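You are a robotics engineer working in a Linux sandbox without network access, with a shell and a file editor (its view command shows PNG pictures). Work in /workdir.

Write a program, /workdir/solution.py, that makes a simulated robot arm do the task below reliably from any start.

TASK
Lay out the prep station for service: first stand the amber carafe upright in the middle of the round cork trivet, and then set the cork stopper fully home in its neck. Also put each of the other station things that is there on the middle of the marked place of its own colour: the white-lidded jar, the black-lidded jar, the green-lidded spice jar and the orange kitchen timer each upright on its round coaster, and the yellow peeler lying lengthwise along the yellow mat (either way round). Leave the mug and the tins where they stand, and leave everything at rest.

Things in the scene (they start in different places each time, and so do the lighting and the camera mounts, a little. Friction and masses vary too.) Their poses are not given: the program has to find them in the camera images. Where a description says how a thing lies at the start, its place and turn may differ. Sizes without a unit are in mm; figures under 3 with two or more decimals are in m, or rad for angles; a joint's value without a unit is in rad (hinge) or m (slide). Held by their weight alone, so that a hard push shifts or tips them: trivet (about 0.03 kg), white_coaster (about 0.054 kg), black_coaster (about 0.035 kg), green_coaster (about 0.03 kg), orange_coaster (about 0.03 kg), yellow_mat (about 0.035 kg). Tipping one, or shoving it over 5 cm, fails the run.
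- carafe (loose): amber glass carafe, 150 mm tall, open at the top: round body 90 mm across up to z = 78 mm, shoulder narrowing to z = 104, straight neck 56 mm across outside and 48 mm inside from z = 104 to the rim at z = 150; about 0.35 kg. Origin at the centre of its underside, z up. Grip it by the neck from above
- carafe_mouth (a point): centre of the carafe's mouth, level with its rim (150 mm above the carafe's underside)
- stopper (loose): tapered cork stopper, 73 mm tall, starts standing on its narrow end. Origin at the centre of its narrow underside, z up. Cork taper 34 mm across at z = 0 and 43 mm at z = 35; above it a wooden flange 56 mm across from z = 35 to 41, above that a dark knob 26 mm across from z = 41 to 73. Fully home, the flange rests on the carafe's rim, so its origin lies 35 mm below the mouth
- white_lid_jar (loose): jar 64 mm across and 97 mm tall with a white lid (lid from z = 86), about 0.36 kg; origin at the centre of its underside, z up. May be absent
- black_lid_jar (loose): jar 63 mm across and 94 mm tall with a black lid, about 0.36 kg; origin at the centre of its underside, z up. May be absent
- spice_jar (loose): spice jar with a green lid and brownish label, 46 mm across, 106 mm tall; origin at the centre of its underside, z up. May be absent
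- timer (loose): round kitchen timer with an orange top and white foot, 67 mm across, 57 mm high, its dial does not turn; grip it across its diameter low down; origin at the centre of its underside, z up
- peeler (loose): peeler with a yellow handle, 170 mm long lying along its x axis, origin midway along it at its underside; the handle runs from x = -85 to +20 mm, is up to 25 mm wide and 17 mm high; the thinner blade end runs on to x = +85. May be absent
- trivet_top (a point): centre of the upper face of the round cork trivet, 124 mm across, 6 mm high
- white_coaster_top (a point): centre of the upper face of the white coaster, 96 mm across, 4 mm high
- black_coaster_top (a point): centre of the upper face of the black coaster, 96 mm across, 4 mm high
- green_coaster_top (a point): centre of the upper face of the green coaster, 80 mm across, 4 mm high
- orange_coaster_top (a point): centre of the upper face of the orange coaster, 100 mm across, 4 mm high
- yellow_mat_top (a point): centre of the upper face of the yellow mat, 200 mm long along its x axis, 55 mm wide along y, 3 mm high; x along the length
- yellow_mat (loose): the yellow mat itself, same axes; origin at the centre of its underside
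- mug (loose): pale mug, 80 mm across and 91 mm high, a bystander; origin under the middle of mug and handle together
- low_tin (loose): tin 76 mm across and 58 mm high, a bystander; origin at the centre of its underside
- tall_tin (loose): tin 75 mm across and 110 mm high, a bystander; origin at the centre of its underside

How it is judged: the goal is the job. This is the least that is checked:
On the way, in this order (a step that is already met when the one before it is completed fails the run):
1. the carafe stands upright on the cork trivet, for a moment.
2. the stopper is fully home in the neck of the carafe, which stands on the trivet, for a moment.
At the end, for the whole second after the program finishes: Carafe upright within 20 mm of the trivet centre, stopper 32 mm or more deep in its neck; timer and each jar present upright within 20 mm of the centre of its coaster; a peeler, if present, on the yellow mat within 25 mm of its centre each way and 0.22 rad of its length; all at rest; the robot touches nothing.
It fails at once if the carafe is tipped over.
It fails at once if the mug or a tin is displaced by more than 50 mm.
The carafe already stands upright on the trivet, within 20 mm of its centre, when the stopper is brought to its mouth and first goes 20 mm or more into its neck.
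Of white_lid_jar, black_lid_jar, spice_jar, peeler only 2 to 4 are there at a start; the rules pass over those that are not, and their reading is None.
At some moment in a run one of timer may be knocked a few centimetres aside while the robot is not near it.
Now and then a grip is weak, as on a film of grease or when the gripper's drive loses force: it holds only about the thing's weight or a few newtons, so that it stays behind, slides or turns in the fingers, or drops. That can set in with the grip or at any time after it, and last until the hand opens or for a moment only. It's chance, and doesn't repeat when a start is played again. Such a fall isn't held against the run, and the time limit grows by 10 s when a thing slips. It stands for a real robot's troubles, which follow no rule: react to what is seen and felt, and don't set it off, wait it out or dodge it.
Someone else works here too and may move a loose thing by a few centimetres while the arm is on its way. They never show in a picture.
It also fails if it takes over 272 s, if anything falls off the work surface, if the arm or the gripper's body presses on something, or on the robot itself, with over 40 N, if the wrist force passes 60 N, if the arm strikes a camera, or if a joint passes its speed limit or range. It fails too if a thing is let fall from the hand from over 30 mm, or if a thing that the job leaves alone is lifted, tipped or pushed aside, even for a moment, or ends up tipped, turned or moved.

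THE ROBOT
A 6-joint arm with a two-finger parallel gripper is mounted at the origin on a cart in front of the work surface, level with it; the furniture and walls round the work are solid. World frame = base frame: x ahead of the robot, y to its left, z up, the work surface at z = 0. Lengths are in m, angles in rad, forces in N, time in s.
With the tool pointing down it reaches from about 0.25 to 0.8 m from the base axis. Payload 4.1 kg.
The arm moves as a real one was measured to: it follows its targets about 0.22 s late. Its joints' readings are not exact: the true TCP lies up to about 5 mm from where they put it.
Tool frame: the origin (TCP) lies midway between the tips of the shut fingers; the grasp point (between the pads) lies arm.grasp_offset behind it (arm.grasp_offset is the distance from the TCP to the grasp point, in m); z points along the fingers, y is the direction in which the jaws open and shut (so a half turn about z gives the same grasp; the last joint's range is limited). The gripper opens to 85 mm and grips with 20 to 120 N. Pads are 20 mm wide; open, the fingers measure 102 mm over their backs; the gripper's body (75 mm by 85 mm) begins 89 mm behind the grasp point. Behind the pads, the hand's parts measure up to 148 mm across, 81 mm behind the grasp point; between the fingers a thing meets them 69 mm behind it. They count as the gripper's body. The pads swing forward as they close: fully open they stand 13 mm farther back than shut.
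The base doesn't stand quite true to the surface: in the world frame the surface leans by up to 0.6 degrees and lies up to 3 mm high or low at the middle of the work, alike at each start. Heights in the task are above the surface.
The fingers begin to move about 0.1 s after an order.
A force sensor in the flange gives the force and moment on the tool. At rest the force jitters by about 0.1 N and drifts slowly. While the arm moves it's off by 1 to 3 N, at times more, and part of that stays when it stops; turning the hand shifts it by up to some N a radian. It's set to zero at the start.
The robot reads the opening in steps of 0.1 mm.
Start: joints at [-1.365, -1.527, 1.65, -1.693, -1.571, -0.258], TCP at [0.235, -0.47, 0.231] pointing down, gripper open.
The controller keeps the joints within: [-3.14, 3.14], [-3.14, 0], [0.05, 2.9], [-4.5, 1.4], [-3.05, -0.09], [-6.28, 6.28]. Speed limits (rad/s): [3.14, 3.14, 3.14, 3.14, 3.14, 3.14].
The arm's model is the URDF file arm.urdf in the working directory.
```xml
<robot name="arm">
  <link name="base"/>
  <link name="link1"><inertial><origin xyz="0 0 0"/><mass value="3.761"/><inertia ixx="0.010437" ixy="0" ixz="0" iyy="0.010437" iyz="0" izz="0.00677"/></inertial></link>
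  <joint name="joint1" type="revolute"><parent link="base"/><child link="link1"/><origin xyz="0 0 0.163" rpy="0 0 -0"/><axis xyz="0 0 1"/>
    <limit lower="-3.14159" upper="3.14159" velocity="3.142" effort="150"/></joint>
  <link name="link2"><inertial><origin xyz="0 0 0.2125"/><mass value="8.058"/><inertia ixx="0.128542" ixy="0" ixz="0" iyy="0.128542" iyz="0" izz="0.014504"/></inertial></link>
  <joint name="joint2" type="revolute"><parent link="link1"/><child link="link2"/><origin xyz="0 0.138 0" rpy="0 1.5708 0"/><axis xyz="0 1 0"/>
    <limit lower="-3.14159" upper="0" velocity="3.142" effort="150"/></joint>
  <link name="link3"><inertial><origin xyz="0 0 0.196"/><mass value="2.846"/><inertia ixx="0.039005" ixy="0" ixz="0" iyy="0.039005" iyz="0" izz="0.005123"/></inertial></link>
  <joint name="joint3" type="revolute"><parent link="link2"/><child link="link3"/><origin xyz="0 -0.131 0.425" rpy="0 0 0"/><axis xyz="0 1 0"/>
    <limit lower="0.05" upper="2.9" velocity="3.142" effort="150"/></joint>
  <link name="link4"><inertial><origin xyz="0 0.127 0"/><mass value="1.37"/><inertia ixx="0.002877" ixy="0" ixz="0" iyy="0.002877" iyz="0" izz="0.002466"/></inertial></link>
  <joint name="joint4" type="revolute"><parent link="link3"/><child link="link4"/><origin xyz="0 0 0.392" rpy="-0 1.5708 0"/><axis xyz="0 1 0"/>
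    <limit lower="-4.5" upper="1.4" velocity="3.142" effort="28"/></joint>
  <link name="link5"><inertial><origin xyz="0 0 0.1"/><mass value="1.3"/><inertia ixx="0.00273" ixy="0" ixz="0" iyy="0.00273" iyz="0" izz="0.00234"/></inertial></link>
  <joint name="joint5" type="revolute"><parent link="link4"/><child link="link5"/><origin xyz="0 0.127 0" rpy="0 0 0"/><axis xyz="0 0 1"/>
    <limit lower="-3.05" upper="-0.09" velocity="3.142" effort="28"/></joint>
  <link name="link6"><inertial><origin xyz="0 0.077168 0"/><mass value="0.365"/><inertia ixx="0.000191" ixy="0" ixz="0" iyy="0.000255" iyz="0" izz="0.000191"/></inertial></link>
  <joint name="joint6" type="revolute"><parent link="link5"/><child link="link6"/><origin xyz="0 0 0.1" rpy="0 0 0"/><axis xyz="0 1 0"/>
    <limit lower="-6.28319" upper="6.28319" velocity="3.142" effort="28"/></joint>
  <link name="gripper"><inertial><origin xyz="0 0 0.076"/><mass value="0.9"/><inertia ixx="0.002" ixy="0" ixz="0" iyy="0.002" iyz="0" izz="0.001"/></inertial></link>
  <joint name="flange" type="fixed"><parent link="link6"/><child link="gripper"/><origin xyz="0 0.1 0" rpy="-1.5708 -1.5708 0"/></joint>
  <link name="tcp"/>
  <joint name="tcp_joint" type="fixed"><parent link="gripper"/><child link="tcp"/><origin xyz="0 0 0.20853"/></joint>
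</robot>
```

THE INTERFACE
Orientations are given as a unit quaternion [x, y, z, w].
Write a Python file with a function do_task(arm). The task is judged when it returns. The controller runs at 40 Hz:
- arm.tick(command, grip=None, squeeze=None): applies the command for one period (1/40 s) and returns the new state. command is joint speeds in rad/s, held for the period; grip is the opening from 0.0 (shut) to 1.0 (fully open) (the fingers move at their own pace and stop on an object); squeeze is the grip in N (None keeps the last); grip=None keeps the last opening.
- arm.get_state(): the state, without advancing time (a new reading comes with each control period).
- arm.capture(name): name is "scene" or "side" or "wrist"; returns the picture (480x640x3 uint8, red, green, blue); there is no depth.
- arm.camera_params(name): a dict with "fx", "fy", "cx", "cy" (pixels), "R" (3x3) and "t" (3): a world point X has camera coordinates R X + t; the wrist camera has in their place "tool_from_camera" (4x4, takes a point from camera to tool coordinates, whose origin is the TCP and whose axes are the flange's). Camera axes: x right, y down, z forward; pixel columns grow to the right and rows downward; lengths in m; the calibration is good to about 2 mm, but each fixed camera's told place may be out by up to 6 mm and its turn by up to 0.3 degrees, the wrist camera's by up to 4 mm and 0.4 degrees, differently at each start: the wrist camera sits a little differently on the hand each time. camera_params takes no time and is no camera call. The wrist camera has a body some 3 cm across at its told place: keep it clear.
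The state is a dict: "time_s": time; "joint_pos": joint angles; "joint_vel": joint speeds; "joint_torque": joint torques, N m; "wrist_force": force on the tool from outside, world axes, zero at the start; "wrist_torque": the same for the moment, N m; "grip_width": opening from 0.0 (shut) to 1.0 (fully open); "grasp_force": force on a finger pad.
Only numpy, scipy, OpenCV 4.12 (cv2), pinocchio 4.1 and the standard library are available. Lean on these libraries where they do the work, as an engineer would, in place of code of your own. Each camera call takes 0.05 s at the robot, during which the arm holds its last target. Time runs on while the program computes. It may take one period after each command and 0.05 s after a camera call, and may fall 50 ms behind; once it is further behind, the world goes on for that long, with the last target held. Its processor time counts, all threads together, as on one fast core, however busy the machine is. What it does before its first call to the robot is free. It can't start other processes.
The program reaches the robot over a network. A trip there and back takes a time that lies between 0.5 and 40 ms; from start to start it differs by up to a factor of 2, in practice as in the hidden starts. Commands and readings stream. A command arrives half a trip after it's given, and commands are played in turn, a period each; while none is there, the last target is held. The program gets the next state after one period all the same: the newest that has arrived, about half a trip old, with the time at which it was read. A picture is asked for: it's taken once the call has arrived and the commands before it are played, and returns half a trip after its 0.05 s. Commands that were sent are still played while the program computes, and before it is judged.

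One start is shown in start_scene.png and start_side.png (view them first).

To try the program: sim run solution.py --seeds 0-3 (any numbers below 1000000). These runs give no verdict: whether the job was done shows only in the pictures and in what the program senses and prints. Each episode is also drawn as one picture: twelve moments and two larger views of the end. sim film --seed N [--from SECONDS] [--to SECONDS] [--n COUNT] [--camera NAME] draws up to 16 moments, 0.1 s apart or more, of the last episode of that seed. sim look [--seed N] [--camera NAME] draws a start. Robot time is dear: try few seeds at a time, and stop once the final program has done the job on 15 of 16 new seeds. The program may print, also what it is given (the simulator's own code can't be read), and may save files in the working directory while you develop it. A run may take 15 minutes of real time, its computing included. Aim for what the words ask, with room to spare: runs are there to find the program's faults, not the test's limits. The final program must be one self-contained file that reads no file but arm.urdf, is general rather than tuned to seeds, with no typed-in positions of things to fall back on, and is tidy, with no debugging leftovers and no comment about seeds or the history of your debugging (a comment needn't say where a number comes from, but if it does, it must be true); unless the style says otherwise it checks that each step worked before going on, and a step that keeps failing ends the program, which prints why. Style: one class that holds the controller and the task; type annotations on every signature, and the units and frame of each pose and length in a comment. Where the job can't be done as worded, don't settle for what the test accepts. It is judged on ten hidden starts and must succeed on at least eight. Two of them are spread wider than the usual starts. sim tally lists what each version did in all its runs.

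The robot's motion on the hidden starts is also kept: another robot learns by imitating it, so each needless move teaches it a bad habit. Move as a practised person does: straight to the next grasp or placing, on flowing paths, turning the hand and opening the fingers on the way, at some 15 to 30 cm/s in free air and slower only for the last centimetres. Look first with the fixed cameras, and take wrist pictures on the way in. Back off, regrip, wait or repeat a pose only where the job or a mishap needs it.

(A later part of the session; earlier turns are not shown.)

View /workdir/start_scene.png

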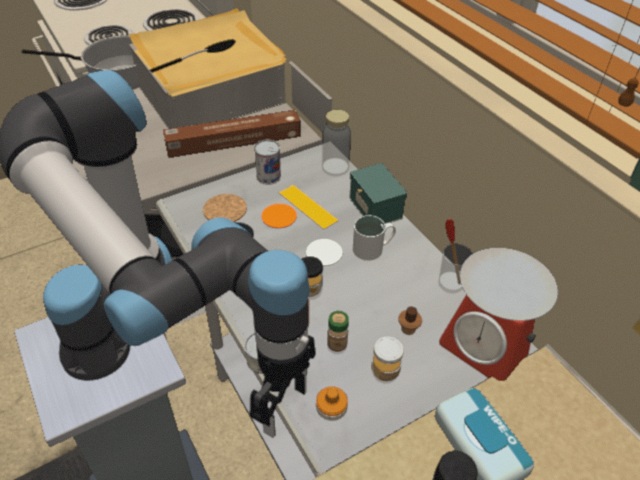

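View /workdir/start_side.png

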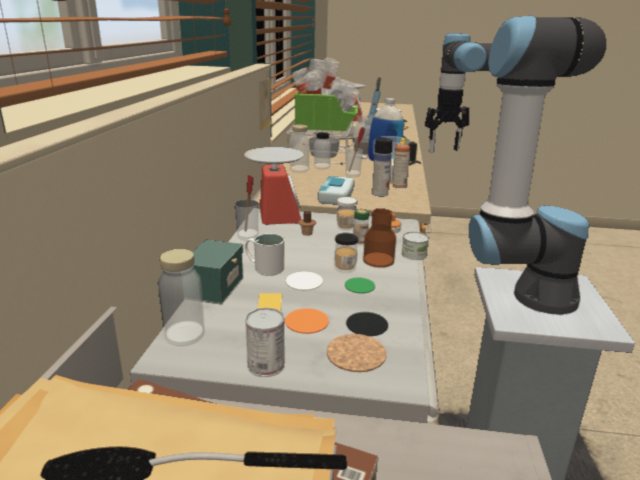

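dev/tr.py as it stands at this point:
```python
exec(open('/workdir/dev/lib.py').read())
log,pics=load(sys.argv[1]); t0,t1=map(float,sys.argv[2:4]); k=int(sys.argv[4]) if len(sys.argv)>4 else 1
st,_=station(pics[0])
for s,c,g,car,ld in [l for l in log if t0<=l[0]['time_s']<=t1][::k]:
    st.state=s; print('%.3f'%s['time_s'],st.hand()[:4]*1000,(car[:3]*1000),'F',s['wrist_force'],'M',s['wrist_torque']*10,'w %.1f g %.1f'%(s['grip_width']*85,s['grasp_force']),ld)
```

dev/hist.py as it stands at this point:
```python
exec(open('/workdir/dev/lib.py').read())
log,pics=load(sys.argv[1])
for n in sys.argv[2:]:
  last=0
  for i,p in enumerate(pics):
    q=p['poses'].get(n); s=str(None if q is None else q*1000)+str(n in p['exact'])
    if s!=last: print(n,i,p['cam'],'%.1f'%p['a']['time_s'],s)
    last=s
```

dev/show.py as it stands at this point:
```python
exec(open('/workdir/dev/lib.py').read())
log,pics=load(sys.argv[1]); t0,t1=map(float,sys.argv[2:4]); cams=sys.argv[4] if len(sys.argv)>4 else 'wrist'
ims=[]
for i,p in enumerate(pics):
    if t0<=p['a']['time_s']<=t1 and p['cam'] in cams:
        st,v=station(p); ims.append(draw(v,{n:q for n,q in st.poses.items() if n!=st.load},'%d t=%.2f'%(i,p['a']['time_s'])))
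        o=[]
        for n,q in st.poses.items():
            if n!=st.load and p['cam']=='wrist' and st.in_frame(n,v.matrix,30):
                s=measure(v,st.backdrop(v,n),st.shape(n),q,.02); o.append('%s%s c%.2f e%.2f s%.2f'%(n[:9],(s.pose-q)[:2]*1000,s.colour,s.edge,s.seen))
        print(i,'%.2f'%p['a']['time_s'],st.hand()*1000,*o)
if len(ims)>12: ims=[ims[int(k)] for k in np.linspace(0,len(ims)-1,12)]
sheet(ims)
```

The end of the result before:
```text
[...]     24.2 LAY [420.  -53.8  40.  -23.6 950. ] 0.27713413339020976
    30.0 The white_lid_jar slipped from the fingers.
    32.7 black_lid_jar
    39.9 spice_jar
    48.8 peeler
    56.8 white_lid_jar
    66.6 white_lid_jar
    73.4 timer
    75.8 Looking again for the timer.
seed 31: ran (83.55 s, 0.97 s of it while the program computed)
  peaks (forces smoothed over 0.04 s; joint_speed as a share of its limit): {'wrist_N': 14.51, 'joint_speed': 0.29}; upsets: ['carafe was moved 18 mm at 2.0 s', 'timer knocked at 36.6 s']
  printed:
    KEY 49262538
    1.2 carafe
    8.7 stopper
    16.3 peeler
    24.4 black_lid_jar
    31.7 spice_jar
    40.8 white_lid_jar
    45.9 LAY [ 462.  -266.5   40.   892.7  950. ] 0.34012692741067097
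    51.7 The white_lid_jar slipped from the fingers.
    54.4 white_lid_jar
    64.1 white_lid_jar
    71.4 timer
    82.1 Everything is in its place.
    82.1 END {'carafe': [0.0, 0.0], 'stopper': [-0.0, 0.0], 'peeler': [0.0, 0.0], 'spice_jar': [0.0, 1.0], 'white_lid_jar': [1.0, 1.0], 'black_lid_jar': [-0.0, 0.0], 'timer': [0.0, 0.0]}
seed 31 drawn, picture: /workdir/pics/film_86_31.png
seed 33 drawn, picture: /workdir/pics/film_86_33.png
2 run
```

```bash
cd /workdir && python dev/tr.py 33 74.6 76 3; python dev/hist.py 33 timer; python dev/show.py 33 73 76 wristsceneside
```

View /workdir/pics/film_86_33.png

View /workdir/pics/w.png

```text
74.617 [ 673.  -159.4  172.8  710.7] [ 681.1 -254.3  217.6] F [-1.1 -1.5 -0.2] M [-0.2 -0.1 -0. ] w 84.9 g 0.0 None
74.742 [ 676.  -189.1  187.   578.4] [ 684.1 -285.6  222. ] F [ 0.3 -2.1 -0.6] M [-1.5 -0.1 -0.3] w 84.9 g 0.0 None
74.817 [ 677.6 -206.2  195.   502.1] [ 686.  -305.1  222. ] F [-0.4 -1.2 -0.2] M [ 0.1  0.1 -0. ] w 84.9 g 0.0 None
74.892 [ 679.3 -223.8  202.9  423.6] [ 687.3 -318.6  218. ] F [ 0.5 -1.4 -0.1] M [-0.1  0.1 -0.2] w 84.9 g 0.0 None
74.967 [ 681.1 -241.7  210.   343.6] [ 687.3 -318.6  204.5] F [ 0.  -2.1  1.4] M [ 0.   0.1 -0. ] w 84.9 g 0.0 None
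75.042 [ 682.8 -259.8  215.4  263. ] [ 687.3 -318.6  186.5] F [-0.2 -1.5  0.7] M [-0.2  0.   0. ] w 84.9 g 0.0 None
75.167 [ 685.3 -288.2  218.1  137.1] [ 685.7 -319.9  169. ] F [ 0.2 -2.4  1. ] M [-1.   0.1 -0.2] w 84.9 g 0.0 None
75.242 [ 686.4 -301.2  215.2   79.6] [ 683.3 -321.9  156.2] F [-0.4 -2.6  0.5] M [-1.2 -0.  -0.3] w 84.9 g 0.0 None
75.317 [ 686.9 -310.2  208.3   39.9] [ 683.3 -321.9  142.7] F [-0.5 -2.2  0.1] M [-1.3 -0.1 -0.1] w 84.9 g 0.0 None
75.392 [ 687.  -315.4  198.3   17.6] [ 683.3 -321.9  129.2] F [ 0.1 -2.5  0.6] M [-0.8 -0.2 -0.1] w 84.9 g 0.0 None
75.517 [ 686.3 -319.2  177.9    4.3] [ 683.3 -321.9  106.7] F [-0.8 -1.4  1.1] M [-0.4 -0.2 -0.1] w 84.9 g 0.0 None
75.592 [ 685.4 -320.4  165.2    1.9] [ 683.7 -321.1   93.2] F [-0.  -1.   0.3] M [-0.2 -0.1 -0.1] w 84.9 g 0.0 None
75.667 [ 684.7 -321.3  152.3    0.9] [ 684.  -320.4   83.7] F [-0.7 -1.7  0. ] M [-0.1  0.1 -0.2] w 84.9 g 0.0 None
75.742 [ 684.2 -321.8  139.     0.4] [ 684.1 -320.1   76.2] F [-0.3 -1.5 -0.5] M [-0.3  0.1 -0.1] w 84.9 g 0.0 None
75.817 [ 684.  -321.9  125.7    0.1] [ 684.1 -320.1   68.7] F [-7.5  8.8 26.4] M [-5.4 10.9 -2.6] w 85.1 g 9.2 None
timer 0 wrist 0.0 NoneFalse
timer 3 wrist 3.0 [ 640.9 -313.    -0.5    0. ]False
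timer 11 wrist 7.0 [ 637.9 -312.7   -0.5    0. ]False
timer 17 wrist 12.1 [ 638.  -311.2   -0.5    0. ]False
timer 23 wrist 14.7 [ 684.6 -318.8   -0.3    0. ]False
timer 34 wrist 22.0 [ 684.9 -319.6   -0.3    0. ]False
timer 40 scene 31.4 [ 684.5 -317.2   -0.2    0. ]False
timer 49 wrist 36.5 [ 685.5 -319.8   -0.3    0. ]False
timer 86 wrist 58.3 [ 686.8 -320.7   -0.2    0. ]False
timer 91 scene 66.3 [ 687.3 -318.5   -0.2    0. ]False
timer 94 wrist 67.0 [ 687.  -320.3   -0.2    0. ]False
timer 103 wrist 71.2 [ 686.7 -318.9   -0.2    0. ]False
timer 109 wrist 74.6 [ 687.3 -318.6   -0.2    0. ]False
timer 111 wrist 75.4 [ 683.3 -321.9   -0.3    0. ]True
106 73.06 [ 661.4  -55.1   51.4 1178.1    0. ]
107 73.16 [ 661.4  -55.1   51.3 1178.1   -0. ]
108 73.26 [ 661.3  -55.1   51.4 1178.1    0. ] white_coa[-0.2 -0.1] c0.39 e0.66 s0.60 white_lid[0.5 0. ] c0.79 e0.53 s0.83
109 74.64 [ 673.6 -165.2  175.6  684.6    0. ] white_coa[0. 0.] c0.39 e0.60 s0.65 timer[-6.  -3.7] c0.25 e0.59 s0.37 white_lid[ 1.8 -3.9] c0.13 e0.54 s1.00
110 75.04 [ 682.8 -259.8  215.4  263.    -0.4] white_coa[1.8 2.1] c0.44 e0.59 s0.73 timer[-4.1 -2.9] c0.89 e0.54 s1.00 white_lid[0.9 1.4] c0.41 e0.63 s0.72
111 75.44 [ 686.9 -317.4  190.6    9.9   -0.4] timer[0.9 1.5] c0.88 e0.55 s1.00
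```

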